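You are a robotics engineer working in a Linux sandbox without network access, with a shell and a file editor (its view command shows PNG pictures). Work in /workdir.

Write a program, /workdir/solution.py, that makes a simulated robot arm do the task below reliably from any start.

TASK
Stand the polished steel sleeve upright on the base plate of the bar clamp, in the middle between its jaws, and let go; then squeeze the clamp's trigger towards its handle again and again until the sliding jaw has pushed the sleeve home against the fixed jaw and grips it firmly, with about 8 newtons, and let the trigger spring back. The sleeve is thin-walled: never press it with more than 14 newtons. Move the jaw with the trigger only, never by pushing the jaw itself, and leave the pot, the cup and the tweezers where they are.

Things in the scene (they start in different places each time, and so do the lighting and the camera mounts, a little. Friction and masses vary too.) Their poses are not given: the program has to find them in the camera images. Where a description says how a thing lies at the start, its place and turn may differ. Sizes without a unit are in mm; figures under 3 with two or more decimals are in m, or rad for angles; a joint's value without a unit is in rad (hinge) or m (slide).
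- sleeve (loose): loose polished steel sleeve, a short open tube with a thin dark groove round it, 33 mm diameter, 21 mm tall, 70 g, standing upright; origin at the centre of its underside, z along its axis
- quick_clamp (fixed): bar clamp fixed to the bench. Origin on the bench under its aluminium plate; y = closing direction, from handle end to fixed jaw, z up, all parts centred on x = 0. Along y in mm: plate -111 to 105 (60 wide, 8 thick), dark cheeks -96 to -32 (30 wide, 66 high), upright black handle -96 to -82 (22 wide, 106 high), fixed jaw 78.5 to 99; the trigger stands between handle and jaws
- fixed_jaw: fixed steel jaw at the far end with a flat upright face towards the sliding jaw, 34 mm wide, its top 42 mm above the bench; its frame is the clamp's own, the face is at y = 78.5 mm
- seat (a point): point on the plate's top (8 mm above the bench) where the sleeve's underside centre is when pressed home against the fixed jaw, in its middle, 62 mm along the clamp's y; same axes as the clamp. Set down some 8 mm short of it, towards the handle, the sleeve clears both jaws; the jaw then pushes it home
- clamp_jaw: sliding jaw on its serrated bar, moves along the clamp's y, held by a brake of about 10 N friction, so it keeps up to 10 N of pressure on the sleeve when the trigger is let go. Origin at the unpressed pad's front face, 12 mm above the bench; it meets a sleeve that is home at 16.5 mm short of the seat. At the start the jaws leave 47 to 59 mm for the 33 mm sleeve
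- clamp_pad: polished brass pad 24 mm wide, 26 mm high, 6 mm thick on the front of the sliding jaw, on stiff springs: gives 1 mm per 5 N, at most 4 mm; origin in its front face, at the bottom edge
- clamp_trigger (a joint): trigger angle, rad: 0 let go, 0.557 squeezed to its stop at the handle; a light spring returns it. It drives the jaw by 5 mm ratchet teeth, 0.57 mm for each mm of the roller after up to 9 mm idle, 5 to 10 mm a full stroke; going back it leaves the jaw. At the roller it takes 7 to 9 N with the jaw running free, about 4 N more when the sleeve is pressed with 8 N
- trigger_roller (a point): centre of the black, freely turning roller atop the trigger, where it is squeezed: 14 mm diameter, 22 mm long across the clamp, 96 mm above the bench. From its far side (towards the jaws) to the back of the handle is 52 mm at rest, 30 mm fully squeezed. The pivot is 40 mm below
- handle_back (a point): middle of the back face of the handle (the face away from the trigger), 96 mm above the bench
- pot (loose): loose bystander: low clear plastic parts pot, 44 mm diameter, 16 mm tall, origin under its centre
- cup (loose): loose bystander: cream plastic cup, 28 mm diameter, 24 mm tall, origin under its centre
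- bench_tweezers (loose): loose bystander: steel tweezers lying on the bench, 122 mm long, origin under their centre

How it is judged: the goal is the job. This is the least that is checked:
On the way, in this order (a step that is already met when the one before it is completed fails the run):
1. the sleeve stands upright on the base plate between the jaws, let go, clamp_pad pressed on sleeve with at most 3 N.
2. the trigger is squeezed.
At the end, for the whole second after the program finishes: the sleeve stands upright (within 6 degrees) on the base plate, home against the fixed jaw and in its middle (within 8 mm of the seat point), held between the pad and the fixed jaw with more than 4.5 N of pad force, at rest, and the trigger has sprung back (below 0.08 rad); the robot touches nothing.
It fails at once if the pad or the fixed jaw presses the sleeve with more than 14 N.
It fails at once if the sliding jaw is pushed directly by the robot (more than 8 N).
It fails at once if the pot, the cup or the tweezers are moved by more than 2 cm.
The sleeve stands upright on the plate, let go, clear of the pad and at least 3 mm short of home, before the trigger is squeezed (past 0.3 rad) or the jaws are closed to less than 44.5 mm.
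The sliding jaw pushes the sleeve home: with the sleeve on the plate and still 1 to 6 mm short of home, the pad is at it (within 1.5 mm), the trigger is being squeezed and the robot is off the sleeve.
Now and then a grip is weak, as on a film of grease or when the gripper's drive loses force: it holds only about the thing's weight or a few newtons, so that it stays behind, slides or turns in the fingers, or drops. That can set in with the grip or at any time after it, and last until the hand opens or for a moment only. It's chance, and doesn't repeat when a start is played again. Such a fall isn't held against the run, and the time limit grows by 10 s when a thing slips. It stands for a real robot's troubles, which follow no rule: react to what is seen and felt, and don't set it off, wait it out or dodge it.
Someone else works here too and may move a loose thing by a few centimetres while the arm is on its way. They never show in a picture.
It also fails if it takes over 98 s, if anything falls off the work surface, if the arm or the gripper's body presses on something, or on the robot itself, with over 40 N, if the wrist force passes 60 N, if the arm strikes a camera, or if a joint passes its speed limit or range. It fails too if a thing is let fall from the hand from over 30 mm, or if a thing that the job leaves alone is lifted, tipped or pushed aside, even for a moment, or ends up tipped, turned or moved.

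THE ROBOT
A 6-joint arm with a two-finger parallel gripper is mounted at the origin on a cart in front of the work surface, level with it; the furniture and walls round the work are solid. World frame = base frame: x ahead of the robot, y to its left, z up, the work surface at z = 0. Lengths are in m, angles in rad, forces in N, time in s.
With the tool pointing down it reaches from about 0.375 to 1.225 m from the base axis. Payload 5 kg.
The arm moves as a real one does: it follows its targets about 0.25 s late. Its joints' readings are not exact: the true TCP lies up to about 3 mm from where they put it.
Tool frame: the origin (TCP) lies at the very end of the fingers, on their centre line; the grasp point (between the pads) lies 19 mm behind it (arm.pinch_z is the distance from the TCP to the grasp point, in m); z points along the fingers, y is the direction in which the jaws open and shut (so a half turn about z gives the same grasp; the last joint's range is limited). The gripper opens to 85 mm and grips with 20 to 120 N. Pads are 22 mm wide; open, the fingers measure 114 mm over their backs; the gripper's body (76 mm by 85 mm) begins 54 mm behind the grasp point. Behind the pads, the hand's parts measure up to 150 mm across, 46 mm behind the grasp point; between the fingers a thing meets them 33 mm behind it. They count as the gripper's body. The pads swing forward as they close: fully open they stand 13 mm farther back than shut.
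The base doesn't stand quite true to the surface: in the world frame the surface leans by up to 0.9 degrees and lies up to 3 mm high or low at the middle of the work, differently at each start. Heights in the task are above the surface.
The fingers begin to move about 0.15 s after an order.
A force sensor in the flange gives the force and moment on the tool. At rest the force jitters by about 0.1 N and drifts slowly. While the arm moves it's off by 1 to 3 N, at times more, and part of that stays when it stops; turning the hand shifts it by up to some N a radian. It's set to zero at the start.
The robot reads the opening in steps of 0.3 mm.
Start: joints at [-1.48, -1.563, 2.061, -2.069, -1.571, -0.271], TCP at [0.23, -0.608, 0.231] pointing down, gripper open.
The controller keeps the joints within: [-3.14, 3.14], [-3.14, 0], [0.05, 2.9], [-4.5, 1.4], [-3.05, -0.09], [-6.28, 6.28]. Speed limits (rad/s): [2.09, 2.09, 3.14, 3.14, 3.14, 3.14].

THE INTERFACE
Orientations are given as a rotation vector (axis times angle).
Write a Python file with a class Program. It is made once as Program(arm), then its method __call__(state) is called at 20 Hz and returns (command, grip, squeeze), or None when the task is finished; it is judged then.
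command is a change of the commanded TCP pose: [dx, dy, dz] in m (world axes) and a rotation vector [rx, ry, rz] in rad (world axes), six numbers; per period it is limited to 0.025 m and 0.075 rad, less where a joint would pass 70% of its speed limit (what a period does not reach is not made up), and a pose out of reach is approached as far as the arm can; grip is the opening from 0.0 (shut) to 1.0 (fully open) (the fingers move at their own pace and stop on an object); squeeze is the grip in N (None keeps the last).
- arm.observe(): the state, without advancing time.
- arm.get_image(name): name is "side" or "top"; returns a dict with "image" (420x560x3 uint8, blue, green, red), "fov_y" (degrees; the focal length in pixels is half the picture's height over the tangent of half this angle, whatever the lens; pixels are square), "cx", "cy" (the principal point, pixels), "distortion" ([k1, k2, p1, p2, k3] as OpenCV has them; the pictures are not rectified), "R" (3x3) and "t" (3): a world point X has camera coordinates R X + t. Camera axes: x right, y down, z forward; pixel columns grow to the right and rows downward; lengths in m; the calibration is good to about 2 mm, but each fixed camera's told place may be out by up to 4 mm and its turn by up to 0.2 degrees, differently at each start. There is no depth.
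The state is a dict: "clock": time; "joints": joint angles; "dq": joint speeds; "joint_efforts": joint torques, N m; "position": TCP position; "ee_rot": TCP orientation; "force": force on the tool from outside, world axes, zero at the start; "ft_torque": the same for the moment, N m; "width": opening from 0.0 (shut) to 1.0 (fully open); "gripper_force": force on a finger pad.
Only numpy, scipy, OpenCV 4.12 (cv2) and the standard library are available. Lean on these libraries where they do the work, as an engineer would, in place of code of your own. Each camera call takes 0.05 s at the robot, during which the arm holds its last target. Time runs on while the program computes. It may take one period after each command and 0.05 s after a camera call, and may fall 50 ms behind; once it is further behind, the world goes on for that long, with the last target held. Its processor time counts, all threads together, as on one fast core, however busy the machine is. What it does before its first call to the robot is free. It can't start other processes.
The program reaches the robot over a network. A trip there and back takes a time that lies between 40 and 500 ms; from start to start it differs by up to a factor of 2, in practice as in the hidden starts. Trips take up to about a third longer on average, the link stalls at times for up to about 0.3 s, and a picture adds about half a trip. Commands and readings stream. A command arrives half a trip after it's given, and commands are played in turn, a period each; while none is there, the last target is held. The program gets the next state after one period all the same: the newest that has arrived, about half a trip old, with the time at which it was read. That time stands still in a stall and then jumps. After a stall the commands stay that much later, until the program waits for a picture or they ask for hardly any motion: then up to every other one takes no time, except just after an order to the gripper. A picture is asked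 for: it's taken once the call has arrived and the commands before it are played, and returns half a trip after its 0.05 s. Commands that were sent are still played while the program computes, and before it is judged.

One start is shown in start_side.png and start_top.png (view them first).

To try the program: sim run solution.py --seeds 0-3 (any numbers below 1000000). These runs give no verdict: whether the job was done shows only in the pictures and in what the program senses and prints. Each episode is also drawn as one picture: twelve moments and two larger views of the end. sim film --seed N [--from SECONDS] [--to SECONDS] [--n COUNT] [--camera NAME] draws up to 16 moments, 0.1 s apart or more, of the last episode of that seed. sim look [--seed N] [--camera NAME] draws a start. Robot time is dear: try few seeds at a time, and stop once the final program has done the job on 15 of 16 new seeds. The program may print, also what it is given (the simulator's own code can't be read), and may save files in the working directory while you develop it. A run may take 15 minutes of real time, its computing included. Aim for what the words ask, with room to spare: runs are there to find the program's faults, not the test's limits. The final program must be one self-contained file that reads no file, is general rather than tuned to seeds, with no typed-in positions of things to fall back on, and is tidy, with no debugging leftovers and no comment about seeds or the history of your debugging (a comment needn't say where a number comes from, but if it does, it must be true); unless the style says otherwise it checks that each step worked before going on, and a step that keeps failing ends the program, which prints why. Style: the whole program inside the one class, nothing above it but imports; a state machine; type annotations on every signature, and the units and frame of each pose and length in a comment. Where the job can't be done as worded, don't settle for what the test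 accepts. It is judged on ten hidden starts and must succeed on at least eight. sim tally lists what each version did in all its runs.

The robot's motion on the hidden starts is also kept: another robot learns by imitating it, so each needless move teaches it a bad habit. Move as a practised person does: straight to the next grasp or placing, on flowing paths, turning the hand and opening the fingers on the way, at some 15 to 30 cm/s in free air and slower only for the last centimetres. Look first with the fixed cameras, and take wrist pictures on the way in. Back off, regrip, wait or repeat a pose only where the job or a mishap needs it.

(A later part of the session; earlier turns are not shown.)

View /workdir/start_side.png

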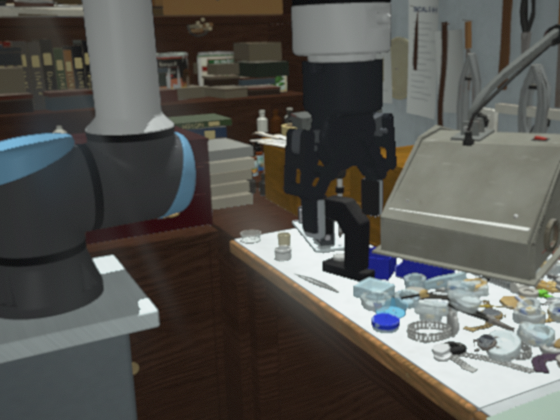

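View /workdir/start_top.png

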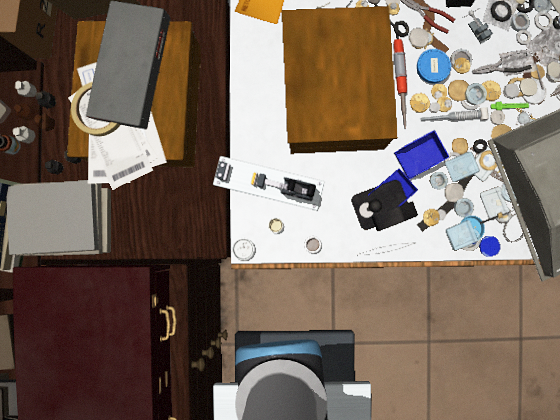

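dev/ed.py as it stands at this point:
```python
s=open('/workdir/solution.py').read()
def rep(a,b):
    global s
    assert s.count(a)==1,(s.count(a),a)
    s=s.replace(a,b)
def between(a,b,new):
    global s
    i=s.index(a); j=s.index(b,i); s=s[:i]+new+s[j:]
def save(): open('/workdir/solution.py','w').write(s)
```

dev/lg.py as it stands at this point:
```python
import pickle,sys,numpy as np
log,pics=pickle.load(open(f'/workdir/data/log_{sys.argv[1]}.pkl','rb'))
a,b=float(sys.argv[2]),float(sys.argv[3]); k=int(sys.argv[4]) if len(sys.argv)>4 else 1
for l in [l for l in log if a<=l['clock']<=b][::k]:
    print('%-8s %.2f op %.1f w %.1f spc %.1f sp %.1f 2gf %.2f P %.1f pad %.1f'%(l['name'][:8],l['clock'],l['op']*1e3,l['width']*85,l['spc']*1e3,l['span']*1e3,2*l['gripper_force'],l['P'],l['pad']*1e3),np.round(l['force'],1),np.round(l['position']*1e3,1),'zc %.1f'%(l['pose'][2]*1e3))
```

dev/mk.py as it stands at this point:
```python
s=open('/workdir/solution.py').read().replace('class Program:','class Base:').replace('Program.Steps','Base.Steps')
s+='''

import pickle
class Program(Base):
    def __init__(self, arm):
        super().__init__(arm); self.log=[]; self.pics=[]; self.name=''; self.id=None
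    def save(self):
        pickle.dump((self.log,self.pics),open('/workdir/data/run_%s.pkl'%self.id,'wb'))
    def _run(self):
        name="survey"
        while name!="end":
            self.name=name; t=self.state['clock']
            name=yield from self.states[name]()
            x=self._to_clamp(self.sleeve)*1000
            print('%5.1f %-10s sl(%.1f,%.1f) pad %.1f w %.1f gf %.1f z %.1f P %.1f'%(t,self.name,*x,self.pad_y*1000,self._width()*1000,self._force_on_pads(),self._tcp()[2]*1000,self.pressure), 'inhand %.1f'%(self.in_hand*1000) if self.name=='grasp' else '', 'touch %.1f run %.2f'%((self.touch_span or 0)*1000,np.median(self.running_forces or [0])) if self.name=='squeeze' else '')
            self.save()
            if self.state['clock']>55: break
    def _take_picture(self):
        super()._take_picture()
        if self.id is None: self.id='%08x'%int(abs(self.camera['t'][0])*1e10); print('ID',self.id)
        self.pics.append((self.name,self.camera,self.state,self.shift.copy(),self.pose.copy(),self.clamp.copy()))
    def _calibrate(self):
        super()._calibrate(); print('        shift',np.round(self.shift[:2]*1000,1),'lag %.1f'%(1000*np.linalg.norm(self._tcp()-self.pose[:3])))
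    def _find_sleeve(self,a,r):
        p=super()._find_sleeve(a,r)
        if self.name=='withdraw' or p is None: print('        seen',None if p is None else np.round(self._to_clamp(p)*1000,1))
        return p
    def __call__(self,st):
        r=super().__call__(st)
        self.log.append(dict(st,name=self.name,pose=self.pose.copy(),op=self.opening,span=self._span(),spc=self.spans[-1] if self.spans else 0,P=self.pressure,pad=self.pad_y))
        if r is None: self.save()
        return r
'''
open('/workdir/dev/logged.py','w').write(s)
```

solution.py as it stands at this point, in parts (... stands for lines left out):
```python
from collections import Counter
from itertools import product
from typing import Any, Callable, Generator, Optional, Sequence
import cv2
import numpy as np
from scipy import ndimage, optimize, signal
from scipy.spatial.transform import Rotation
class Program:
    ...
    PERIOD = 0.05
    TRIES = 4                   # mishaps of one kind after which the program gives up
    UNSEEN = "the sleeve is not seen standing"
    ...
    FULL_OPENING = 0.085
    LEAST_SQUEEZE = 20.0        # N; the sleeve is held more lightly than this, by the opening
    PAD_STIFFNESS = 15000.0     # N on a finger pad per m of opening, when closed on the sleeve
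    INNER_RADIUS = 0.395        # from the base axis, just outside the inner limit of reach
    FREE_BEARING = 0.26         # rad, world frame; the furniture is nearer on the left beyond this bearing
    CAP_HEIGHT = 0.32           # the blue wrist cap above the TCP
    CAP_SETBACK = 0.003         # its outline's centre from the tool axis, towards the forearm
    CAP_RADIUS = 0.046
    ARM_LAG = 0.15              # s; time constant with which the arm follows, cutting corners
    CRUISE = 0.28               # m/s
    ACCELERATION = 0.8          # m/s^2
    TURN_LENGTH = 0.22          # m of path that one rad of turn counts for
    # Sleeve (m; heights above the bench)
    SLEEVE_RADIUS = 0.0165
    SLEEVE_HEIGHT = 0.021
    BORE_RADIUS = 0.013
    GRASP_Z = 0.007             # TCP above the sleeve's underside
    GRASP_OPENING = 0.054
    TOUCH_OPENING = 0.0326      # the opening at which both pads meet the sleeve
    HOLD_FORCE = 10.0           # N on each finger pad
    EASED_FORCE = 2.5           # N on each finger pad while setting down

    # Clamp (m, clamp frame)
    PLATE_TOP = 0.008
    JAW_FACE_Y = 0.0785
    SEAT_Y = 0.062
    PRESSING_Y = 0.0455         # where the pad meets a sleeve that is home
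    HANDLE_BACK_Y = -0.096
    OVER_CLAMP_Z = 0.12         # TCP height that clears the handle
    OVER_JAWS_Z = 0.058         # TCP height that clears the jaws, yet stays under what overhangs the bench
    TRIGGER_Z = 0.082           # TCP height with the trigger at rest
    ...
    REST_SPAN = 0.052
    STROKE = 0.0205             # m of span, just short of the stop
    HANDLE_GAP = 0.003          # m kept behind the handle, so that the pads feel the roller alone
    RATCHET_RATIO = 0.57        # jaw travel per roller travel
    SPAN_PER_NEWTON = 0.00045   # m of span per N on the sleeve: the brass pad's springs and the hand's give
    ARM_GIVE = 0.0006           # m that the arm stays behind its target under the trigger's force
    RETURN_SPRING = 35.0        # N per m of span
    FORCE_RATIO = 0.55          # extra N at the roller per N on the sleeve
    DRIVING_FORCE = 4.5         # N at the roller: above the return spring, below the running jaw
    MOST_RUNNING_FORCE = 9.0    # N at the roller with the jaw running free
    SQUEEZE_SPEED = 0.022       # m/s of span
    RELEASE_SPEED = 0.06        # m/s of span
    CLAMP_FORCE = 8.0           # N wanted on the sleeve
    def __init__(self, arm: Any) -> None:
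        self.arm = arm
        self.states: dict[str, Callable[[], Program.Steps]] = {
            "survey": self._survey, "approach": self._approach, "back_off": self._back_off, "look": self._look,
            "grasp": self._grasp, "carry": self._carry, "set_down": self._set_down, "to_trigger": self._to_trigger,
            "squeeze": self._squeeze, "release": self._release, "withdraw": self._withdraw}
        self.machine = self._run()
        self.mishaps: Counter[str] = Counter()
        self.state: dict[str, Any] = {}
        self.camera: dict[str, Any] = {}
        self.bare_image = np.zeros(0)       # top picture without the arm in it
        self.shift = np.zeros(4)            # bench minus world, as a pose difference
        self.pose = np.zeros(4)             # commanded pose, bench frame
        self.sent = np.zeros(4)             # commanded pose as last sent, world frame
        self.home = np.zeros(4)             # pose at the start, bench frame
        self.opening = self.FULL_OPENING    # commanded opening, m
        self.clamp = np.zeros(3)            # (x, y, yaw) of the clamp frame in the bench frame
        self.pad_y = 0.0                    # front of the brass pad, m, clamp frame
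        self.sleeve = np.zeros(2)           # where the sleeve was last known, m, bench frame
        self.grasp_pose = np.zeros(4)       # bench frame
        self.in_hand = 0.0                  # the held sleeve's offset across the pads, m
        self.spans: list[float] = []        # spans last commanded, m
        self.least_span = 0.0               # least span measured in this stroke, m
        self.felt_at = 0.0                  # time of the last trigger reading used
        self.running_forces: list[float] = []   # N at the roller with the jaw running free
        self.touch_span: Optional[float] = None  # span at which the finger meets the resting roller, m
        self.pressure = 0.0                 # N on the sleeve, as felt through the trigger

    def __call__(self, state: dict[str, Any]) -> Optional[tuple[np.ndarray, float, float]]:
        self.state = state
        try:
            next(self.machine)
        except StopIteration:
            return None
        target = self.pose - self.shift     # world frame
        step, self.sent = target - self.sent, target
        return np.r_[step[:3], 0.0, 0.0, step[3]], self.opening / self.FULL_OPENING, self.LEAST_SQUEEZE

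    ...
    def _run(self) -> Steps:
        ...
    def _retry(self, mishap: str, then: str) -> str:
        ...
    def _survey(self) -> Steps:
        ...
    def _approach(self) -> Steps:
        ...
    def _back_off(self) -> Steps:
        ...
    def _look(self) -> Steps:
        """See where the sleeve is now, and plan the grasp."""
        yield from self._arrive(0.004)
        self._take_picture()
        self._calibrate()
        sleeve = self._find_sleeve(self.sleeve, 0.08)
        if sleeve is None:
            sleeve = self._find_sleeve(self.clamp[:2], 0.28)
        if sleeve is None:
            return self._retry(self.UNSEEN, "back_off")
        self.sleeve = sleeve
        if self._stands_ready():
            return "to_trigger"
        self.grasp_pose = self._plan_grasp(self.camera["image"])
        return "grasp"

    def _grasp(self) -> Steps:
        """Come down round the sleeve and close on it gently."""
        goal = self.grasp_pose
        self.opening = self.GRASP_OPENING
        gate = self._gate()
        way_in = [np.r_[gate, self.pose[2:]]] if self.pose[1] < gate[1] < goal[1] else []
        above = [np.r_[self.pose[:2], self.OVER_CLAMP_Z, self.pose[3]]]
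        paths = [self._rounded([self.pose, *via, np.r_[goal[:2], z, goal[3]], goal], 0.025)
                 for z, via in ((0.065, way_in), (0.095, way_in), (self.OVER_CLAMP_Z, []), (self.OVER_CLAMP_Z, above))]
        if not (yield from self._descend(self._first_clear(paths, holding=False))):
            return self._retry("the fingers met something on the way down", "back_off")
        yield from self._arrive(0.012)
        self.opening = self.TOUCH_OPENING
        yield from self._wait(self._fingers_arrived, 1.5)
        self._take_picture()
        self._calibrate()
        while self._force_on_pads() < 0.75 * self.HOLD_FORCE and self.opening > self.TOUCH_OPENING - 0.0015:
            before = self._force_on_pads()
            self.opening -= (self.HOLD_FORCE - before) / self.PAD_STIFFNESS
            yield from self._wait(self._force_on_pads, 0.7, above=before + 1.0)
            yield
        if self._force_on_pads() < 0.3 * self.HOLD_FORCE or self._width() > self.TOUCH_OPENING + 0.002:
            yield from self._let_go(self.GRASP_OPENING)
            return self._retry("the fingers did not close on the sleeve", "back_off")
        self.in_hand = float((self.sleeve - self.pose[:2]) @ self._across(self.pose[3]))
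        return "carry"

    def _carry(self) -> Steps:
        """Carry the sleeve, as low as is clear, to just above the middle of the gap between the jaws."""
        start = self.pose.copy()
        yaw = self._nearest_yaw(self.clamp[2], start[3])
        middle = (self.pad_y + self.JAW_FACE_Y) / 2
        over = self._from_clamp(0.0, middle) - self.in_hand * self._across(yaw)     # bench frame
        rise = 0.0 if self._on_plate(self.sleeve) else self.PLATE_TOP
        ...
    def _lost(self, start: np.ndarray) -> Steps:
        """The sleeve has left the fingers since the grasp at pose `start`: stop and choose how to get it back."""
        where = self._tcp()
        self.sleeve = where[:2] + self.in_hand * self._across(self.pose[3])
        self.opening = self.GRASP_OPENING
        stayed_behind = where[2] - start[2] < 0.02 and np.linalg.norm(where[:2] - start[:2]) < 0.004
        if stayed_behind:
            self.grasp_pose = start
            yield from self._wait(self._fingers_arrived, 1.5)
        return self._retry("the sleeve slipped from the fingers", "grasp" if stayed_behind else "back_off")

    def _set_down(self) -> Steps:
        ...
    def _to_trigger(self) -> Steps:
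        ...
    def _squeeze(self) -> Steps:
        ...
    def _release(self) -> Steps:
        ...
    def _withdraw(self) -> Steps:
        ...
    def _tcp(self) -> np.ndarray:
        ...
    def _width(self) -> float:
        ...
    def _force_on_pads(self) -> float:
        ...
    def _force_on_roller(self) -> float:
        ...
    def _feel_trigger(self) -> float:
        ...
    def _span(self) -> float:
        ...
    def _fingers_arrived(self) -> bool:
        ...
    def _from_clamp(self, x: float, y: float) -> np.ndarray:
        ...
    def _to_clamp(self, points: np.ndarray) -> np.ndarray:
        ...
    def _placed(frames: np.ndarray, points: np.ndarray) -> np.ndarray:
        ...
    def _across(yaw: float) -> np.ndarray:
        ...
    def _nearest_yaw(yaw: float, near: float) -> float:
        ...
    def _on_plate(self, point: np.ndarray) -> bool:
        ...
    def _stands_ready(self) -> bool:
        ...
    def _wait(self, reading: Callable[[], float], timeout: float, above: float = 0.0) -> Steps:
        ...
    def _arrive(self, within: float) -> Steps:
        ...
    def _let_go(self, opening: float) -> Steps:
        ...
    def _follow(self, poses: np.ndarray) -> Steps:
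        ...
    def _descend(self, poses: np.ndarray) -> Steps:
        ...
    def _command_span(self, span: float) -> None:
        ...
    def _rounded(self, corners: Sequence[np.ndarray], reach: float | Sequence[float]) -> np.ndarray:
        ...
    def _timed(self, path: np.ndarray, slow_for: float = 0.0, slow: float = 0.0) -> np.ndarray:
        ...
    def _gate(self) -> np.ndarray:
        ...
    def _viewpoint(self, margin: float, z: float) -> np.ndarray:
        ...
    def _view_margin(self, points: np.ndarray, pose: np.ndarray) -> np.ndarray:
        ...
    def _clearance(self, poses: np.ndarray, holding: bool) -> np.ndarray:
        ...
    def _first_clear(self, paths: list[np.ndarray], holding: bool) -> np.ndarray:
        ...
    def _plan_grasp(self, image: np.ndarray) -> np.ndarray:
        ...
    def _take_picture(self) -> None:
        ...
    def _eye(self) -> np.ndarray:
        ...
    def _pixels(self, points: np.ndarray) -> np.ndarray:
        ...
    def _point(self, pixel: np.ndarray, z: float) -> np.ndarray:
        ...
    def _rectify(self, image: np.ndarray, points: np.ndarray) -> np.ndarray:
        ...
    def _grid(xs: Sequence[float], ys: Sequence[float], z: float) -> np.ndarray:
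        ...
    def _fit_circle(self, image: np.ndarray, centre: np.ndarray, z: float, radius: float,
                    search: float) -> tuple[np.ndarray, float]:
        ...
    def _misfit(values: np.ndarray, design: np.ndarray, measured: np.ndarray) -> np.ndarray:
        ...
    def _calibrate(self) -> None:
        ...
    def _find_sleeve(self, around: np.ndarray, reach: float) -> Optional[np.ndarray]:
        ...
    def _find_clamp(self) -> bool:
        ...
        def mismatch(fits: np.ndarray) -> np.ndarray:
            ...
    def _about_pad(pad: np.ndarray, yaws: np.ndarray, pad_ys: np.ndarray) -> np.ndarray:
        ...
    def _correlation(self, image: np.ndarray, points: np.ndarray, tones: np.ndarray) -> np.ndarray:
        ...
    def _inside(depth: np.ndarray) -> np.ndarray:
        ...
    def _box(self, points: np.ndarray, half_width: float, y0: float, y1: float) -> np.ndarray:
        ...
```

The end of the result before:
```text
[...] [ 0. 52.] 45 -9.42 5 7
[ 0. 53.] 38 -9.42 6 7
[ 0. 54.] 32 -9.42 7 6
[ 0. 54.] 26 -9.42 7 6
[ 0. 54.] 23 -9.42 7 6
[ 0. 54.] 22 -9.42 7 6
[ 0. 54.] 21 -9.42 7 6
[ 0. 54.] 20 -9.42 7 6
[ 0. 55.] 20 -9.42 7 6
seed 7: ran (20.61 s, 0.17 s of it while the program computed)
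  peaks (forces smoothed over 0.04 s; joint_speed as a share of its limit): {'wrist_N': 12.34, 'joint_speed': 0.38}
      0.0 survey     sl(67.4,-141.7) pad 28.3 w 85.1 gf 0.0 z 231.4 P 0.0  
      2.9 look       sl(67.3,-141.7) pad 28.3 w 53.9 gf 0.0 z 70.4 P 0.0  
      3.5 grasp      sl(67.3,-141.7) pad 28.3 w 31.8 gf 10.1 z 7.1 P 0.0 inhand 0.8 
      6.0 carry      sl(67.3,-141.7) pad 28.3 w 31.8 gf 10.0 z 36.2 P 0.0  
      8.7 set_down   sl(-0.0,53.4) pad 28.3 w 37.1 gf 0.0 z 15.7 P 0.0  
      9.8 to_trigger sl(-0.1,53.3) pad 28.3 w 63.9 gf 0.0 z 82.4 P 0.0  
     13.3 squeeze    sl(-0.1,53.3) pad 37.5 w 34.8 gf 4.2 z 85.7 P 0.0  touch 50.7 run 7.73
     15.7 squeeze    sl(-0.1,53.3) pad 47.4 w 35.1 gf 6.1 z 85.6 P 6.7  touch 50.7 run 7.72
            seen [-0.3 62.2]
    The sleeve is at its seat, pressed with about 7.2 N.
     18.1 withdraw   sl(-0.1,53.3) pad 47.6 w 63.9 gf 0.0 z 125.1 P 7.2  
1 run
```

```bash
cd /workdir; ls data | grep log; python3 - <<'E'
import pickle,glob,numpy as np
for f in sorted(glob.glob('data/log_*.pkl')):
    L=pickle.load(open(f,'rb'))[0]
    g=[l for l in L if l['name']=='grasp']; c=[l['gripper_force'] for l in L if l['name']=='carry']
    ops=[]
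    for l in g:
        if not ops or ops[-1][0]!=round(l['op']*1e3,2): ops.append([round(l['op']*1e3,2),round(l['gripper_force'],1)])
    print(f,ops,'carry',np.round([min(c),np.median(c),max(c)],1) if c else '')
E
```

```text
log_0.pkl
log_1.pkl
log_11.pkl
log_12.pkl
log_13.pkl
log_14.pkl
log_2.pkl
log_20.pkl
log_21.pkl
log_22.pkl
log_23.pkl
log_3.pkl
log_4.pkl
log_5.pkl
log_6.pkl
log_7.pkl
log_8.pkl
log_9.pkl
data/log_0.pkl [[54.0, 0.0], [32.4, 0.0], [31.92, 0.6]] carry [9.4 9.5 9.7]
data/log_1.pkl [[54.0, 0.0], [32.4, 0.0], [31.76, 0.3], [31.49, 5.9]] carry [8.9 8.9 9. ]
data/log_11.pkl [[54.0, 0.0], [32.6, 0.0], [31.94, 0.1], [31.65, 5.7]] carry [9.2 9.2 9.3]
data/log_12.pkl [[54.0, 0.0], [32.6, 0.0], [31.94, 0.1], [31.7, 6.4]] carry [9.8 9.8 9.9]
data/log_13.pkl [[54.0, 0.0], [32.6, 0.0], [31.97, 0.2], [31.64, 5.1]] carry [8.5 8.6 8.6]
data/log_14.pkl [[54.0, 0.0], [32.6, 0.0], [31.94, 0.0], [31.75, 7.1]] carry [9.9 9.9 9.9]
data/log_2.pkl [[54.0, 0.0], [32.6, 0.0], [31.94, 0.0], [31.64, 5.5]] carry [9.5 9.5 9.6]
data/log_20.pkl [[54.0, 0.0], [32.6, 0.0], [31.96, 0.2], [31.72, 6.4]] carry [9.3 9.3 9.4]
data/log_21.pkl [[54.0, 0.0], [32.6, 0.0], [31.94, 0.0], [31.68, 6.1]] carry [9.5 9.5 9.6]
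data/log_22.pkl [[54.0, 0.0], [32.6, 0.0], [31.95, 0.3], [31.67, 5.8]] carry [9.1 9.1 9.2]
data/log_23.pkl [[54.0, 0.0], [32.6, 0.0], [31.94, 0.3], [31.66, 5.9]] carry [ 9.9 10.  10. ]
data/log_3.pkl [[54.0, 0.0], [32.6, 0.0], [31.96, 0.1], [31.73, 6.6]] carry [9.3 9.3 9.5]
data/log_4.pkl [[54.0, 0.0], [32.6, 0.0], [31.95, 0.1], [31.76, 7.1]] carry [ 9.8  9.9 10. ]
data/log_5.pkl [[54.0, 0.0], [32.6, 0.0], [31.94, 0.1], [31.57, 4.4]] carry [8.8 8.8 8.9]
data/log_6.pkl [[54.0, 0.0], [32.6, 0.0], [32.02, 0.8]] carry [8.5 8.6 8.8]
data/log_7.pkl [[54.0, 0.0], [32.6, 0.0], [31.93, 0.1], [31.71, 6.6]] carry [10.  10.  10.1]
data/log_8.pkl [[54.0, 0.0], [32.6, 0.0], [31.94, 0.0], [31.63, 5.3]] carry [9.5 9.5 9.6]
data/log_9.pkl [[54.0, 0.0], [32.6, 0.0], [31.95, 0.1], [31.66, 5.7]] carry [9.4 9.4 9.5]
```

```bash
cd /workdir/dev; python3 - <<'E'
from ed import *
between("""        yield from self._arrive(0.012)
""","""        self.in_hand = float(""","""        yield from self._arrive(0.012)
        return "grip"

    def _grip(self) -> Steps:
        \"\"\"Close on the sleeve gently, in two steps, and check that it is held.\"\"\"
        self.opening = self.TOUCH_OPENING
        yield from self._wait(self._fingers_arrived, 1.5)
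        self._take_picture()
        self._calibrate()
        for _ in range(2):
            before = self._force_on_pads()
            if before < 0.75 * self.HOLD_FORCE:
                self.opening = max(self.opening - (self.HOLD_FORCE - before) / self.PAD_STIFFNESS, self.TIGHTEST_OPENING)
                yield from self._wait(self._force_on_pads, 0.7, above=before + 1.0)
                yield
        between_pads = self._force_on_pads() > 0.1 and self._width() < self.TOUCH_OPENING + 0.002
        if not between_pads:
            yield from self._let_go(self.GRASP_OPENING)
            return self._retry("the fingers did not close on the sleeve", "back_off")
        if self._force_on_pads() < 0.45 * self.HOLD_FORCE:
            yield from self._let_go(self.TOUCH_OPENING + 0.012)
            return self._retry("the grip is weak", "grip")
""")
rep('"""Come down round the sleeve and close on it gently."""','"""Come down round the sleeve."""')
rep('def _grasp(self)','def _reach(self)')
rep('        return "grasp"\n','        return "reach"\n')
rep('"grasp" if stayed_behind','"reach" if stayed_behind')
between('''            "survey": self._survey''','''        self.machine''','''            "survey": self._survey, "approach": self._approach, "back_off": self._back_off, "look": self._look,
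            "reach": self._reach, "grip": self._grip, "carry": self._carry, "set_down": self._set_down,
            "to_trigger": self._to_trigger, "squeeze": self._squeeze, "release": self._release,
            "withdraw": self._withdraw}
''')
rep("""    HOLD_FORCE =""","""    TIGHTEST_OPENING = 0.0314   # presses the sleeve with less than 14 N
    HOLD_FORCE =""")
save()
E
sed -i 's/P._grasp,/P._reach,/; s/P._grasp()/P._reach()/' furn.py dbg.py; sed -i "s/self.name=='grasp'/self.name=='grip'/" mk.py; cd ..; python3 dev/lg.py 5 4 7 1 | head -70
```

```text
grasp    4.02 op 54.0 w 53.9 spc 0.0 sp -76.0 2gf 0.00 P 0.0 pad 19.7 [2.1 0.5 0.7] [ 404.5 -104.4   60.8] zc 19.7
grasp    4.07 op 54.0 w 53.9 spc 0.0 sp -72.2 2gf 0.00 P 0.0 pad 19.7 [1.4 0.4 1.3] [ 406.9 -101.2   57. ] zc 16.7
grasp    4.12 op 54.0 w 53.9 spc 0.0 sp -69.3 2gf 0.00 P 0.0 pad 19.7 [0.8 0.5 0.8] [408.9 -98.8  52.3] zc 13.7
grasp    4.17 op 54.0 w 53.9 spc 0.0 sp -66.7 2gf 0.00 P 0.0 pad 19.7 [ 1.  -0.3  0.8] [410.5 -96.6  46.2] zc 10.7
grasp    4.22 op 54.0 w 53.9 spc 0.0 sp -65.4 2gf 0.00 P 0.0 pad 19.7 [ 1.8 -0.1  0.5] [411.3 -95.4  41.8] zc 8.0
grasp    4.27 op 54.0 w 53.9 spc 0.0 sp -64.1 2gf 0.00 P 0.0 pad 19.7 [1.1 0.5 0.1] [412.  -94.4  36.8] zc 7.0
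grasp    4.32 op 54.0 w 53.9 spc 0.0 sp -63.2 2gf 0.00 P 0.0 pad 19.7 [ 0.8 -0.2  0.3] [412.5 -93.6  32.3] zc 7.0
grasp    4.37 op 54.0 w 53.9 spc 0.0 sp -62.6 2gf 0.00 P 0.0 pad 19.7 [ 1.8 -0.1  0.6] [412.8 -93.   28.1] zc 7.0
grasp    4.42 op 54.0 w 53.9 spc 0.0 sp -62.2 2gf 0.00 P 0.0 pad 19.7 [1.7 0.2 0.7] [413.1 -92.7  24.3] zc 7.0
grasp    4.47 op 54.0 w 53.9 spc 0.0 sp -61.9 2gf 0.00 P 0.0 pad 19.7 [0.5 1.2 0.5] [413.2 -92.4  20.8] zc 7.0
grasp    4.52 op 32.6 w 53.9 spc 0.0 sp -61.7 2gf 0.00 P 0.0 pad 19.7 [0.7 0.1 0.2] [413.3 -92.2  17.5] zc 7.0
grasp    4.57 op 32.6 w 53.9 spc 0.0 sp -61.5 2gf 0.00 P 0.0 pad 19.7 [ 1.  -0.   0.1] [413.3 -92.   14.7] zc 7.0
grasp    4.62 op 32.6 w 53.9 spc 0.0 sp -61.4 2gf 0.00 P 0.0 pad 19.7 [1.3 0.  0.1] [413.3 -91.9  12.6] zc 7.0
grasp    4.67 op 32.6 w 53.9 spc 0.0 sp -61.3 2gf 0.00 P 0.0 pad 19.7 [1.4 0.1 0. ] [413.3 -91.8  10.9] zc 7.0
grasp    4.72 op 32.6 w 53.9 spc 0.0 sp -61.3 2gf 0.00 P 0.0 pad 19.7 [ 1.1 -0.1  0.2] [413.3 -91.8   9.7] zc 7.0
grasp    4.77 op 32.6 w 53.9 spc 0.0 sp -61.3 2gf 0.00 P 0.0 pad 19.7 [ 0.7 -0.3  0. ] [413.4 -91.8   9. ] zc 7.0
grasp    4.82 op 32.6 w 49.2 spc 0.0 sp -63.6 2gf 0.00 P 0.0 pad 19.7 [ 1.  -0.  -0.4] [413.3 -91.7   8.3] zc 7.0
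grasp    4.88 op 32.6 w 41.0 spc 0.0 sp -67.7 2gf 0.00 P 0.0 pad 19.7 [ 0.7 -0.3 -0. ] [413.4 -91.7   7.8] zc 7.0
grasp    4.92 op 32.6 w 34.5 spc 0.0 sp -70.9 2gf 0.00 P 0.0 pad 19.7 [ 0.9 -0.1  0. ] [413.4 -91.7   7.6] zc 7.0
grasp    4.97 op 31.9 w 32.7 spc 0.0 sp -70.9 2gf 0.23 P 0.0 pad 19.7 [ 0.5 -0.   0.5] [413.4 -91.7   7.4] zc 7.0
grasp    5.22 op 31.9 w 32.7 spc 0.0 sp -70.8 2gf 0.17 P 0.0 pad 19.7 [0.7 0.1 0.6] [413.4 -91.7   7. ] zc 7.0
grasp    5.28 op 31.9 w 32.7 spc 0.0 sp -70.9 2gf 0.18 P 0.0 pad 19.7 [ 0.6 -0.2  0.8] [413.4 -91.7   7. ] zc 7.0
grasp    5.33 op 31.9 w 32.7 spc 0.0 sp -70.9 2gf 0.19 P 0.0 pad 19.7 [0.9 0.  0.8] [413.4 -91.7   7. ] zc 7.0
grasp    5.38 op 31.9 w 32.7 spc 0.0 sp -70.9 2gf 0.19 P 0.0 pad 19.7 [0.6 0.1 0.7] [413.4 -91.7   7. ] zc 7.0
grasp    5.43 op 31.9 w 32.4 spc 0.0 sp -71.0 2gf 2.25 P 0.0 pad 19.7 [ 0.9 -0.   1.3] [413.4 -91.7   7. ] zc 7.0
grasp    5.47 op 31.6 w 32.1 spc 0.0 sp -71.2 2gf 8.77 P 0.0 pad 19.7 [0.6 0.2 1.8] [413.4 -91.7   7. ] zc 7.0
grasp    5.53 op 31.6 w 32.1 spc 0.0 sp -71.2 2gf 8.99 P 0.0 pad 19.7 [0.5 0.2 1.8] [413.4 -91.7   7. ] zc 7.0
grasp    5.58 op 31.6 w 32.1 spc 0.0 sp -71.1 2gf 9.00 P 0.0 pad 19.7 [0.5 0.1 2. ] [413.5 -91.7   7. ] zc 7.0
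grasp    5.62 op 31.6 w 32.1 spc 0.0 sp -71.2 2gf 9.00 P 0.0 pad 19.7 [0.5 0.2 1.9] [413.4 -91.7   7. ] zc 7.0
grasp    5.67 op 31.6 w 32.1 spc 0.0 sp -71.2 2gf 9.00 P 0.0 pad 19.7 [0.5 0.1 1.8] [413.4 -91.7   7. ] zc 7.0
grasp    5.72 op 31.6 w 32.1 spc 0.0 sp -71.1 2gf 9.00 P 0.0 pad 19.7 [0.6 0.2 1.8] [413.4 -91.7   7. ] zc 7.0
grasp    5.78 op 31.6 w 31.8 spc 0.0 sp -71.3 2gf 17.70 P 0.0 pad 19.7 [0.6 0.2 2.7] [413.5 -91.7   7. ] zc 7.0
carry    5.83 op 31.6 w 31.8 spc 0.0 sp -71.3 2gf 17.81 P 0.0 pad 19.7 [0.4 0.2 2.6] [413.5 -91.7   7. ] zc 8.0
carry    5.88 op 31.6 w 31.8 spc 0.0 sp -71.3 2gf 17.81 P 0.0 pad 19.7 [0.3 0.  2.5] [413.5 -91.7   7. ] zc 10.9
carry    5.93 op 31.6 w 31.8 spc 0.0 sp -71.3 2gf 17.81 P 0.0 pad 19.7 [0.3 0.1 2.7] [413.5 -91.7   7. ] zc 15.8
carry    5.97 op 31.6 w 31.8 spc 0.0 sp -71.3 2gf 17.81 P 0.0 pad 19.7 [0.6 0.1 2.4] [413.5 -91.7   7. ] zc 22.7
carry    6.03 op 31.6 w 31.8 spc 0.0 sp -71.3 2gf 17.60 P 0.0 pad 19.7 [ 0.9 -0.1  0.4] [413.5 -91.7   7.1] zc 31.5
carry    6.08 op 31.6 w 31.8 spc 0.0 sp -71.3 2gf 17.59 P 0.0 pad 19.7 [ 1.3 -0.4 -0.7] [413.4 -91.7   7.4] zc 41.4
carry    6.13 op 31.6 w 31.8 spc 0.0 sp -71.3 2gf 17.60 P 0.0 pad 19.7 [ 1.  -0.1 -1.4] [413.3 -91.6   8.7] zc 49.5
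carry    6.17 op 31.6 w 31.8 spc 0.0 sp -71.3 2gf 17.60 P 0.0 pad 19.7 [ 1.  -0.6 -1.6] [413.3 -91.6  10.4] zc 55.5
carry    6.22 op 31.6 w 31.8 spc 0.0 sp -71.3 2gf 17.60 P 0.0 pad 19.7 [ 0.5 -0.1 -1.8] [413.3 -91.6  13.5] zc 59.8
carry    6.28 op 31.6 w 31.8 spc 0.0 sp -71.3 2gf 17.60 P 0.0 pad 19.7 [ 0.4  0.6 -2.2] [413.3 -91.7  18. ] zc 62.6
carry    6.33 op 31.6 w 31.8 spc 0.0 sp -71.3 2gf 17.60 P 0.0 pad 19.7 [-0.2 -0.  -1.2] [413.5 -91.7  23.7] zc 63.9
carry    6.38 op 31.6 w 31.8 spc 0.0 sp -71.1 2gf 17.60 P 0.0 pad 19.7 [ 0.8 -0.1 -1.1] [413.7 -91.6  30. ] zc 64.0
carry    6.42 op 31.6 w 31.8 spc 0.0 sp -70.5 2gf 17.60 P 0.0 pad 19.7 [ 1.  -0.1 -1.4] [414.1 -91.1  36.4] zc 64.0
carry    6.47 op 31.6 w 31.8 spc 0.0 sp -69.3 2gf 17.60 P 0.0 pad 19.7 [ 1.1 -1.1 -0.9] [414.6 -90.   42.4] zc 64.0
carry    6.53 op 31.6 w 31.8 spc 0.0 sp -67.2 2gf 17.60 P 0.0 pad 19.7 [ 1.2 -1.3 -1.1] [415.4 -88.   47.7] zc 64.0
carry    6.58 op 31.6 w 31.8 spc 0.0 sp -64.0 2gf 17.60 P 0.0 pad 19.7 [ 0.9 -1.6 -0.4] [416.5 -85.   51.9] zc 64.0
carry    6.62 op 31.6 w 31.8 spc 0.0 sp -59.5 2gf 17.60 P 0.0 pad 19.7 [ 1.4 -0.6 -0.4] [418.  -80.7  55.3] zc 64.0
carry    6.67 op 31.6 w 31.8 spc 0.0 sp -53.4 2gf 17.60 P 0.0 pad 19.7 [ 1.4 -1.3  0.4] [420.  -75.1  57.8] zc 64.0
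carry    6.72 op 31.6 w 31.8 spc 0.0 sp -46.0 2gf 17.60 P 0.0 pad 19.7 [ 0.1 -2.2  0.9] [422.5 -68.   59.6] zc 64.0
carry    6.78 op 31.6 w 31.8 spc 0.0 sp -37.2 2gf 17.60 P 0.0 pad 19.7 [-0.6 -1.6 -1.2] [425.5 -59.8  61. ] zc 64.0
carry    6.83 op 31.6 w 31.8 spc 0.0 sp -25.6 2gf 17.60 P 0.0 pad 19.7 [ 1.1 -1.4 -1.8] [429.4 -48.9  62. ] zc 64.0
carry    6.88 op 31.6 w 31.8 spc 0.0 sp -16.7 2gf 17.60 P 0.0 pad 19.7 [ 1.6  0.6 -1.4] [432.5 -40.5  62.5] zc 64.0
carry    6.92 op 31.6 w 31.8 spc 0.0 sp -5.4 2gf 17.60 P 0.0 pad 19.7 [ 0.5 -0.5 -1.5] [436.4 -29.8  63. ] zc 64.0
carry    6.98 op 31.6 w 31.8 spc 0.0 sp 8.3 2gf 17.60 P 0.0 pad 19.7 [ 0.8 -0.5 -1.2] [441.  -16.9  63.4] zc 64.0
```

```bash
cd /workdir; python3 dev/mk.py; for m in stay drop; do python3 - $m <<'E'
import sys
s=open('/workdir/dev/logged.py').read()
s=s.replace("        if r is None: self.save()\n","""        if r is None: self.save()
        elif not hasattr(self,'done'):
            if self.name=='carry' and self.pose[2]>%s: self.on=1
            if hasattr(self,'on'):
                if self.opening>0.04: self.done=1
                else: r=(r[0],0.0335/0.085,r[2])
"""%{'stay':'0.0','drop':'0.035'}[sys.argv[1]])
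open('/workdir/dev/inj_%s.py'%sys.argv[1],'w').write(s)
E
done; sim run dev/inj_stay.py --seeds 14 | grep -v -e shift -e release; sim run dev/inj_drop.py --seeds 24 | grep -v -e shift -e release
```

```text
seed 14: ran (24.88 s, 0.21 s of it while the program computed)
  peaks (forces smoothed over 0.04 s; joint_speed as a share of its limit): {'wrist_N': 12.37, 'joint_speed': 0.38}
  printed:
    ID 0522ba55
      0.0 survey     sl(48.3,-174.2) pad 24.7 w 85.1 gf 0.0 z 231.4 P 0.0  
      0.1 approach   sl(48.3,-174.2) pad 24.7 w 53.9 gf 0.0 z 89.7 P 0.0  
      2.8 look       sl(48.4,-174.1) pad 24.7 w 53.9 gf 0.0 z 70.8 P 0.0  
      3.3 reach      sl(48.4,-174.1) pad 24.7 w 53.9 gf 0.0 z 17.6 P 0.0  
      4.5 grip       sl(48.4,-174.1) pad 24.7 w 31.8 gf 9.6 z 7.1 P 0.0 inhand 0.9 
    6.3 s: the sleeve slipped from the fingers; trying again.
      5.7 carry      sl(49.1,-174.0) pad 24.7 w 53.9 gf 0.0 z 28.4 P 0.0  
      6.3 reach      sl(49.1,-174.0) pad 24.7 w 53.9 gf 0.0 z 16.9 P 0.0  
      7.3 grip       sl(49.1,-174.0) pad 24.7 w 31.8 gf 9.6 z 7.1 P 0.0 inhand 0.9 
      8.5 carry      sl(49.1,-174.0) pad 24.7 w 31.8 gf 9.4 z 35.9 P 0.0  
     11.3 set_down   sl(-0.0,51.6) pad 24.7 w 37.1 gf 0.0 z 12.8 P 0.0  
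     12.8 to_trigger sl(-1.1,50.9) pad 24.7 w 63.9 gf 0.0 z 82.5 P 0.0  
     16.0 squeeze    sl(-1.1,50.9) pad 33.3 w 34.8 gf 4.2 z 85.2 P 0.0  touch 53.0 run 7.72
     18.2 squeeze    sl(-1.1,50.9) pad 43.6 w 35.1 gf 4.2 z 85.1 P 0.0  touch 53.0 run 7.69
     20.3 squeeze    sl(-1.1,50.9) pad 48.8 w 43.6 gf 6.1 z 83.7 P 7.7  touch 53.0 run 7.69
            seen [-0.9 62.1]
    The sleeve is at its seat, pressed with about 7.8 N.
     22.4 withdraw   sl(-1.1,50.9) pad 48.9 w 63.9 gf 0.0 z 125.0 P 7.8  
seed 14 drawn, picture: /workdir/pics/film_55_14.png
1 run
seed 24: ran (24.58 s, 0.15 s of it while the program computed)
  peaks (forces smoothed over 0.04 s; joint_speed as a share of its limit): {'wrist_N': 12.56, 'joint_speed': 0.41}; upsets: ['sleeve was moved 35 mm at 2.4 s']
  printed:
    ID 04a911b5
      0.0 survey     sl(-98.7,-35.8) pad 27.7 w 85.1 gf 0.0 z 231.3 P 0.0  
      0.1 approach   sl(-98.7,-35.8) pad 27.7 w 53.9 gf 0.0 z 91.5 P 0.0  
      2.8 look       sl(-124.8,-59.7) pad 27.7 w 53.9 gf 0.0 z 70.5 P 0.0  
      3.4 reach      sl(-124.8,-59.7) pad 27.7 w 53.9 gf 0.0 z 17.5 P 0.0  
      4.7 grip       sl(-124.8,-59.7) pad 27.7 w 31.8 gf 9.4 z 7.1 P 0.0 inhand 0.6 
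    6.3 s: the sleeve slipped from the fingers; trying again.
      5.8 carry      sl(-124.3,-59.5) pad 27.7 w 33.3 gf 0.0 z 29.0 P 0.0  
      6.3 back_off   sl(-124.3,-59.5) pad 27.7 w 53.9 gf 0.0 z 124.9 P 0.0  
      7.7 look       sl(-121.3,-61.2) pad 27.7 w 53.9 gf 0.0 z 125.0 P 0.0  
      8.1 reach      sl(-121.3,-61.2) pad 27.7 w 53.9 gf 0.0 z 17.6 P 0.0  
      9.5 grip       sl(-121.3,-61.2) pad 27.7 w 31.8 gf 9.4 z 7.0 P 0.0 inhand -1.4 
     10.7 carry      sl(-121.3,-61.2) pad 27.7 w 31.8 gf 9.3 z 36.7 P 0.0  
     12.6 set_down   sl(-0.0,53.1) pad 27.7 w 35.9 gf 0.0 z 15.4 P 0.0  
     13.8 to_trigger sl(-1.0,53.4) pad 27.7 w 63.9 gf 0.0 z 82.5 P 0.0  
     17.0 squeeze    sl(-1.0,53.4) pad 37.4 w 34.8 gf 4.2 z 85.8 P 0.0  touch 50.7 run 7.71
     19.3 squeeze    sl(-1.0,53.4) pad 47.7 w 35.1 gf 6.0 z 85.7 P 6.6  touch 50.7 run 7.71
            seen [-0.6 62. ]
    The sleeve is at its seat, pressed with about 7.3 N.
     21.9 withdraw   sl(-1.0,53.4) pad 47.8 w 63.9 gf 0.0 z 125.7 P 7.3  
seed 24 drawn, picture: /workdir/pics/film_56_24.png
1 run
```

```bash
cd /workdir; awk 'length>120{print FILENAME": "FNR": "length}' solution.py; python3 - <<'E'
import re,ast
s=open('solution.py').read()
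for n in set(re.findall(r'^    ([A-Z_]+) =',s,re.M)):
    if len(re.findall(r'\b'+n+r'\b',s))<2: print('unused',n)
for n in re.findall(r'def (\w+)',s):
    if len(re.findall(r'\b'+n+r'\b',s))<2: print('unused',n)
for f in ast.walk(ast.parse(s)):
    if isinstance(f,ast.FunctionDef):
        if f.returns is None or any(a.annotation is None and a.arg!='self' for a in f.args.args): print('ann',f.name)
    if isinstance(f,ast.Lambda): print('lambda',f.lineno)
E
python3 -m pyflakes solution.py; head -25 solution.py; grep -n -i -e seed -e dbg solution.py
```

View /workdir/pics/film_55_14.png

```text
solution.py: 213: 121
unused __init__
unused __call__
from collections import Counter
from itertools import product
from typing import Any, Callable, Generator, Optional, Sequence

import cv2
import numpy as np
from scipy import ndimage, optimize, signal
from scipy.spatial.transform import Rotation


class Program:
    """Stand the sleeve between the jaws of the bar clamp and pump the trigger until it is held with 8 N.

    A state machine. Each state is a generator: it yields once a period and returns the next state.

    Lengths are in m, angles in rad, forces in N and times in s, unless a comment says otherwise.
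    Frames:
      world  the robot's base frame, in which the arm reports and is commanded;
      bench  the world frame as the top camera sees it: world + shift, a few mm, measured on the wrist cap;
      clamp  origin under the plate, y from the handle to the fixed jaw, z up.
    A pose is (x, y, z, yaw) of the TCP in the bench frame, with the hand pointing down; yaw is the
    direction in which the fingers close.
    """

    Steps = Generator[None, None, Any]
```

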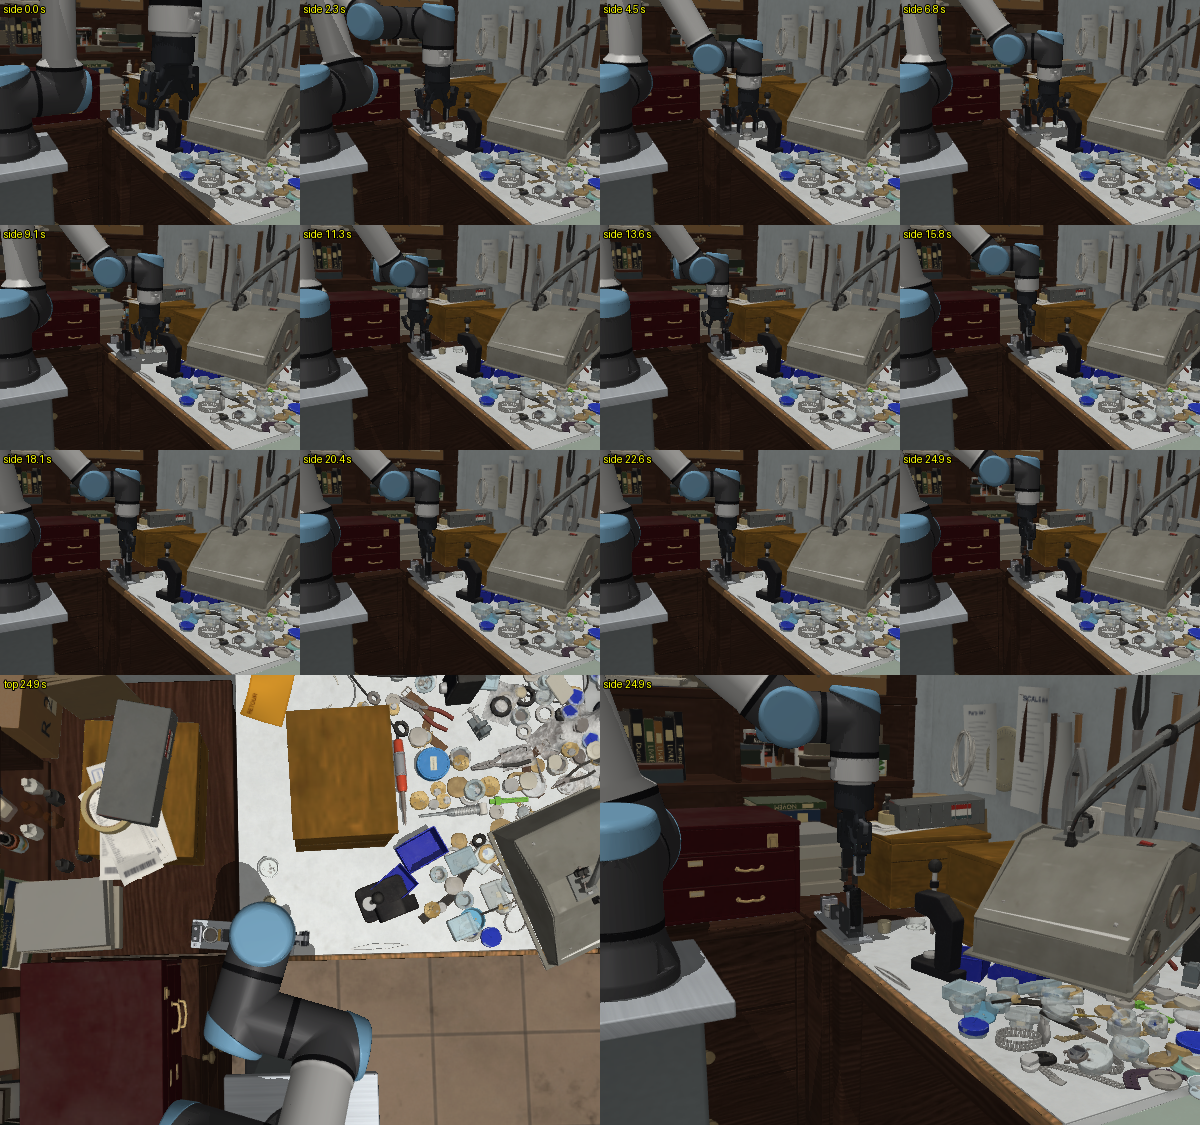

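```bash
cd /workdir/dev; python3 - <<'E'
from ed import *
rep("""                self.opening = max(self.opening - (self.HOLD_FORCE - before) / self.PAD_STIFFNESS, self.TIGHTEST_OPENING)
""","""                tighter = self.opening - (self.HOLD_FORCE - before) / self.PAD_STIFFNESS     # m
                self.opening = max(tighter, self.TIGHTEST_OPENING)
""")
save()
E
cd ..; sim run solution.py --seeds 100-103
```

```text
seed 100: ran (20.04 s, 0.19 s of it while the program computed)
  peaks (forces smoothed over 0.04 s; joint_speed as a share of its limit): {'wrist_N': 13.23, 'joint_speed': 0.41}
  printed:
    The sleeve is at its seat, pressed with about 8.5 N.
seed 101: ran (20.55 s, 0.4 s of it while the program computed)
  peaks (forces smoothed over 0.04 s; joint_speed as a share of its limit): {'wrist_N': 13.05, 'joint_speed': 0.41}
  printed:
    The sleeve is at its seat, pressed with about 8.6 N.
seed 102: ran (19.22 s, 0.27 s of it while the program computed)
  peaks (forces smoothed over 0.04 s; joint_speed as a share of its limit): {'wrist_N': 12.65, 'joint_speed': 0.41}; upsets: ['sleeve was moved 26 mm at 2.7 s']
  printed:
    The sleeve is at its seat, pressed with about 7.6 N.
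seed 103: ran (20.0 s, 0.15 s of it while the program computed)
  peaks (forces smoothed over 0.04 s; joint_speed as a share of its limit): {'wrist_N': 12.95, 'joint_speed': 0.41}; upsets: ['sleeve was moved 18 mm at 2.6 s']
  printed:
    The sleeve is at its seat, pressed with about 8.0 N.
seed 100 drawn, picture: /workdir/pics/film_60_100.png
seed 101 drawn, picture: /workdir/pics/film_60_101.png
seed 102 drawn, picture: /workdir/pics/film_60_102.png
seed 103 drawn, picture: /workdir/pics/film_60_103.png
4 run
```

```bash
cd /workdir; sim run solution.py --seeds 104-109 | grep -v drawn
```

```text
seed 104: ran (20.09 s, 0.31 s of it while the program computed)
  peaks (forces smoothed over 0.04 s; joint_speed as a share of its limit): {'wrist_N': 13.11, 'joint_speed': 0.41}
  printed:
    The sleeve is at its seat, pressed with about 8.4 N.
seed 105: ran (23.23 s, 0.21 s of it while the program computed)
  peaks (forces smoothed over 0.04 s; joint_speed as a share of its limit): {'wrist_N': 12.49, 'joint_speed': 0.4}; upsets: ['sleeve was moved 29 mm at 2.9 s']
  printed:
    The sleeve is at its seat, pressed with about 7.9 N.
seed 106: ran (22.04 s, 0.28 s of it while the program computed)
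  peaks (forces smoothed over 0.04 s; joint_speed as a share of its limit): {'wrist_N': 12.45, 'joint_speed': 0.41}
  printed:
    The sleeve is at its seat, pressed with about 8.0 N.
seed 107: ran (22.87 s, 0.39 s of it while the program computed)
  peaks (forces smoothed over 0.04 s; joint_speed as a share of its limit): {'wrist_N': 13.01, 'joint_speed': 0.41}
  printed:
    The sleeve is at its seat, pressed with about 7.8 N.
seed 108: ran (20.92 s, 0.23 s of it while the program computed)
  peaks (forces smoothed over 0.04 s; joint_speed as a share of its limit): {'wrist_N': 12.83, 'joint_speed': 0.41}; upsets: ['sleeve was moved 27 mm at 2.3 s']
  printed:
    The sleeve is at its seat, pressed with about 8.4 N.
seed 109: ran (22.4 s, 0.26 s of it while the program computed)
  peaks (forces smoothed over 0.04 s; joint_speed as a share of its limit): {'wrist_N': 12.27, 'joint_speed': 0.42}
  printed:
    The sleeve is at its seat, pressed with about 7.6 N.
6 run
```

```bash
cd /workdir; sim run solution.py --seeds 110-115; sim tally | tail -6
```

```text
seed 110: ran (21.47 s, 0.22 s of it while the program computed)
  peaks (forces smoothed over 0.04 s; joint_speed as a share of its limit): {'wrist_N': 13.03, 'joint_speed': 0.42}
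  printed:
    The sleeve is at its seat, pressed with about 8.2 N.
seed 111: ran (21.37 s, 0.28 s of it while the program computed)
  peaks (forces smoothed over 0.04 s; joint_speed as a share of its limit): {'wrist_N': 12.52, 'joint_speed': 0.41}
  printed:
    The sleeve is at its seat, pressed with about 8.1 N.
seed 112: ran (20.98 s, 0.32 s of it while the program computed)
  peaks (forces smoothed over 0.04 s; joint_speed as a share of its limit): {'wrist_N': 12.33, 'joint_speed': 0.41}
  printed:
    The sleeve is at its seat, pressed with about 7.9 N.
seed 113: ran (22.12 s, 0.22 s of it while the program computed)
  peaks (forces smoothed over 0.04 s; joint_speed as a share of its limit): {'wrist_N': 12.9, 'joint_speed': 0.41}
  printed:
    The sleeve is at its seat, pressed with about 8.1 N.
seed 114: ran (19.31 s, 0.18 s of it while the program computed)
  peaks (forces smoothed over 0.04 s; joint_speed as a share of its limit): {'wrist_N': 12.65, 'joint_speed': 0.41}
  printed:
    The sleeve is at its seat, pressed with about 7.8 N.
seed 115: ran (21.79 s, 0.13 s of it while the program computed)
  peaks (forces smoothed over 0.04 s; joint_speed as a share of its limit): {'wrist_N': 12.38, 'joint_speed': 0.41}
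  printed:
    The sleeve is at its seat, pressed with about 7.7 N.
seed 110 drawn, picture: /workdir/pics/film_72_110.png
seed 111 drawn, picture: /workdir/pics/film_72_111.png
seed 112 drawn, picture: /workdir/pics/film_72_112.png
seed 113 drawn, picture: /workdir/pics/film_72_113.png
seed 114 drawn, picture: /workdir/pics/film_72_114.png
seed 115 drawn, picture: /workdir/pics/film_72_115.png
6 run
version 9, dev/logged.py: 8 runs, on seeds 4-7,20-23; peak wrist force 52 N, highest fall 0 mm, largest shift of a thing to be left alone 0 mm
version 10, dev/ex2.py: 1 runs, on seeds 7; peak wrist force 7 N, highest fall 0 mm, largest shift of a thing to be left alone 0 mm
version 11, dev/logged.py: 1 runs, on seeds 7; peak wrist force 12 N, highest fall 0 mm, largest shift of a thing to be left alone 0 mm
version 12, dev/inj_stay.py: 1 runs, on seeds 14; peak wrist force 12 N, highest fall 0 mm, largest shift of a thing to be left alone 0 mm
version 13, dev/inj_drop.py: 1 runs, on seeds 24; peak wrist force 13 N, highest fall 8 mm, largest shift of a thing to be left alone 0 mm
version 14, solution.py as it stands: 16 runs, on seeds 100-115; peak wrist force 13 N, highest fall 0 mm, largest shift of a thing to be left alone 0 mm
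```

```bash
cd /workdir; python3 - <<'E'
import cv2,glob,numpy as np
T=[]
for s in range(100,116):
    im=cv2.imread(glob.glob(f'pics/film_*_{s}.png')[0])[675:,:600]
    c=cv2.resize(im[150:320,160:360],None,fx=1.8,fy=1.8,interpolation=cv2.INTER_CUBIC); cv2.putText(c,str(s),(5,20),0,.7,(0,255,255),2); T.append(c)
cv2.imwrite('dev/ends.png',np.vstack([np.hstack(T[i:i+4]) for i in range(0,16,4)]))
E
rm -f z.png z2.png z3.png o.txt
```

View /workdir/dev/ends.png

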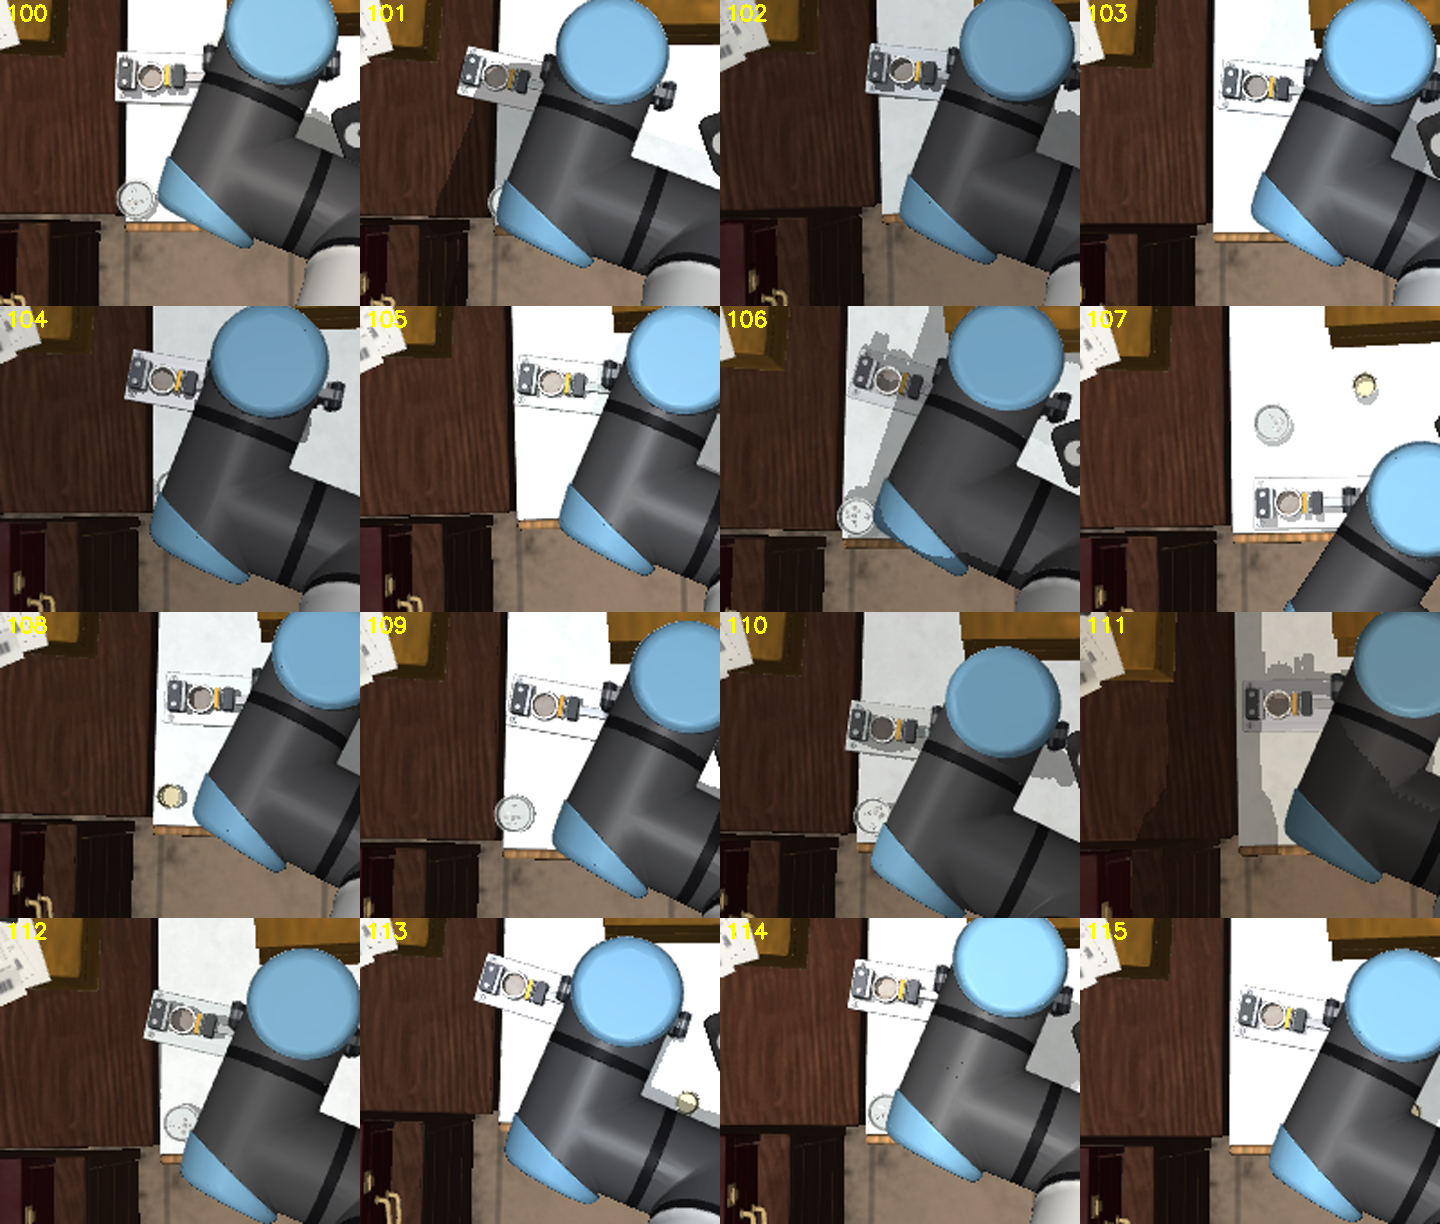

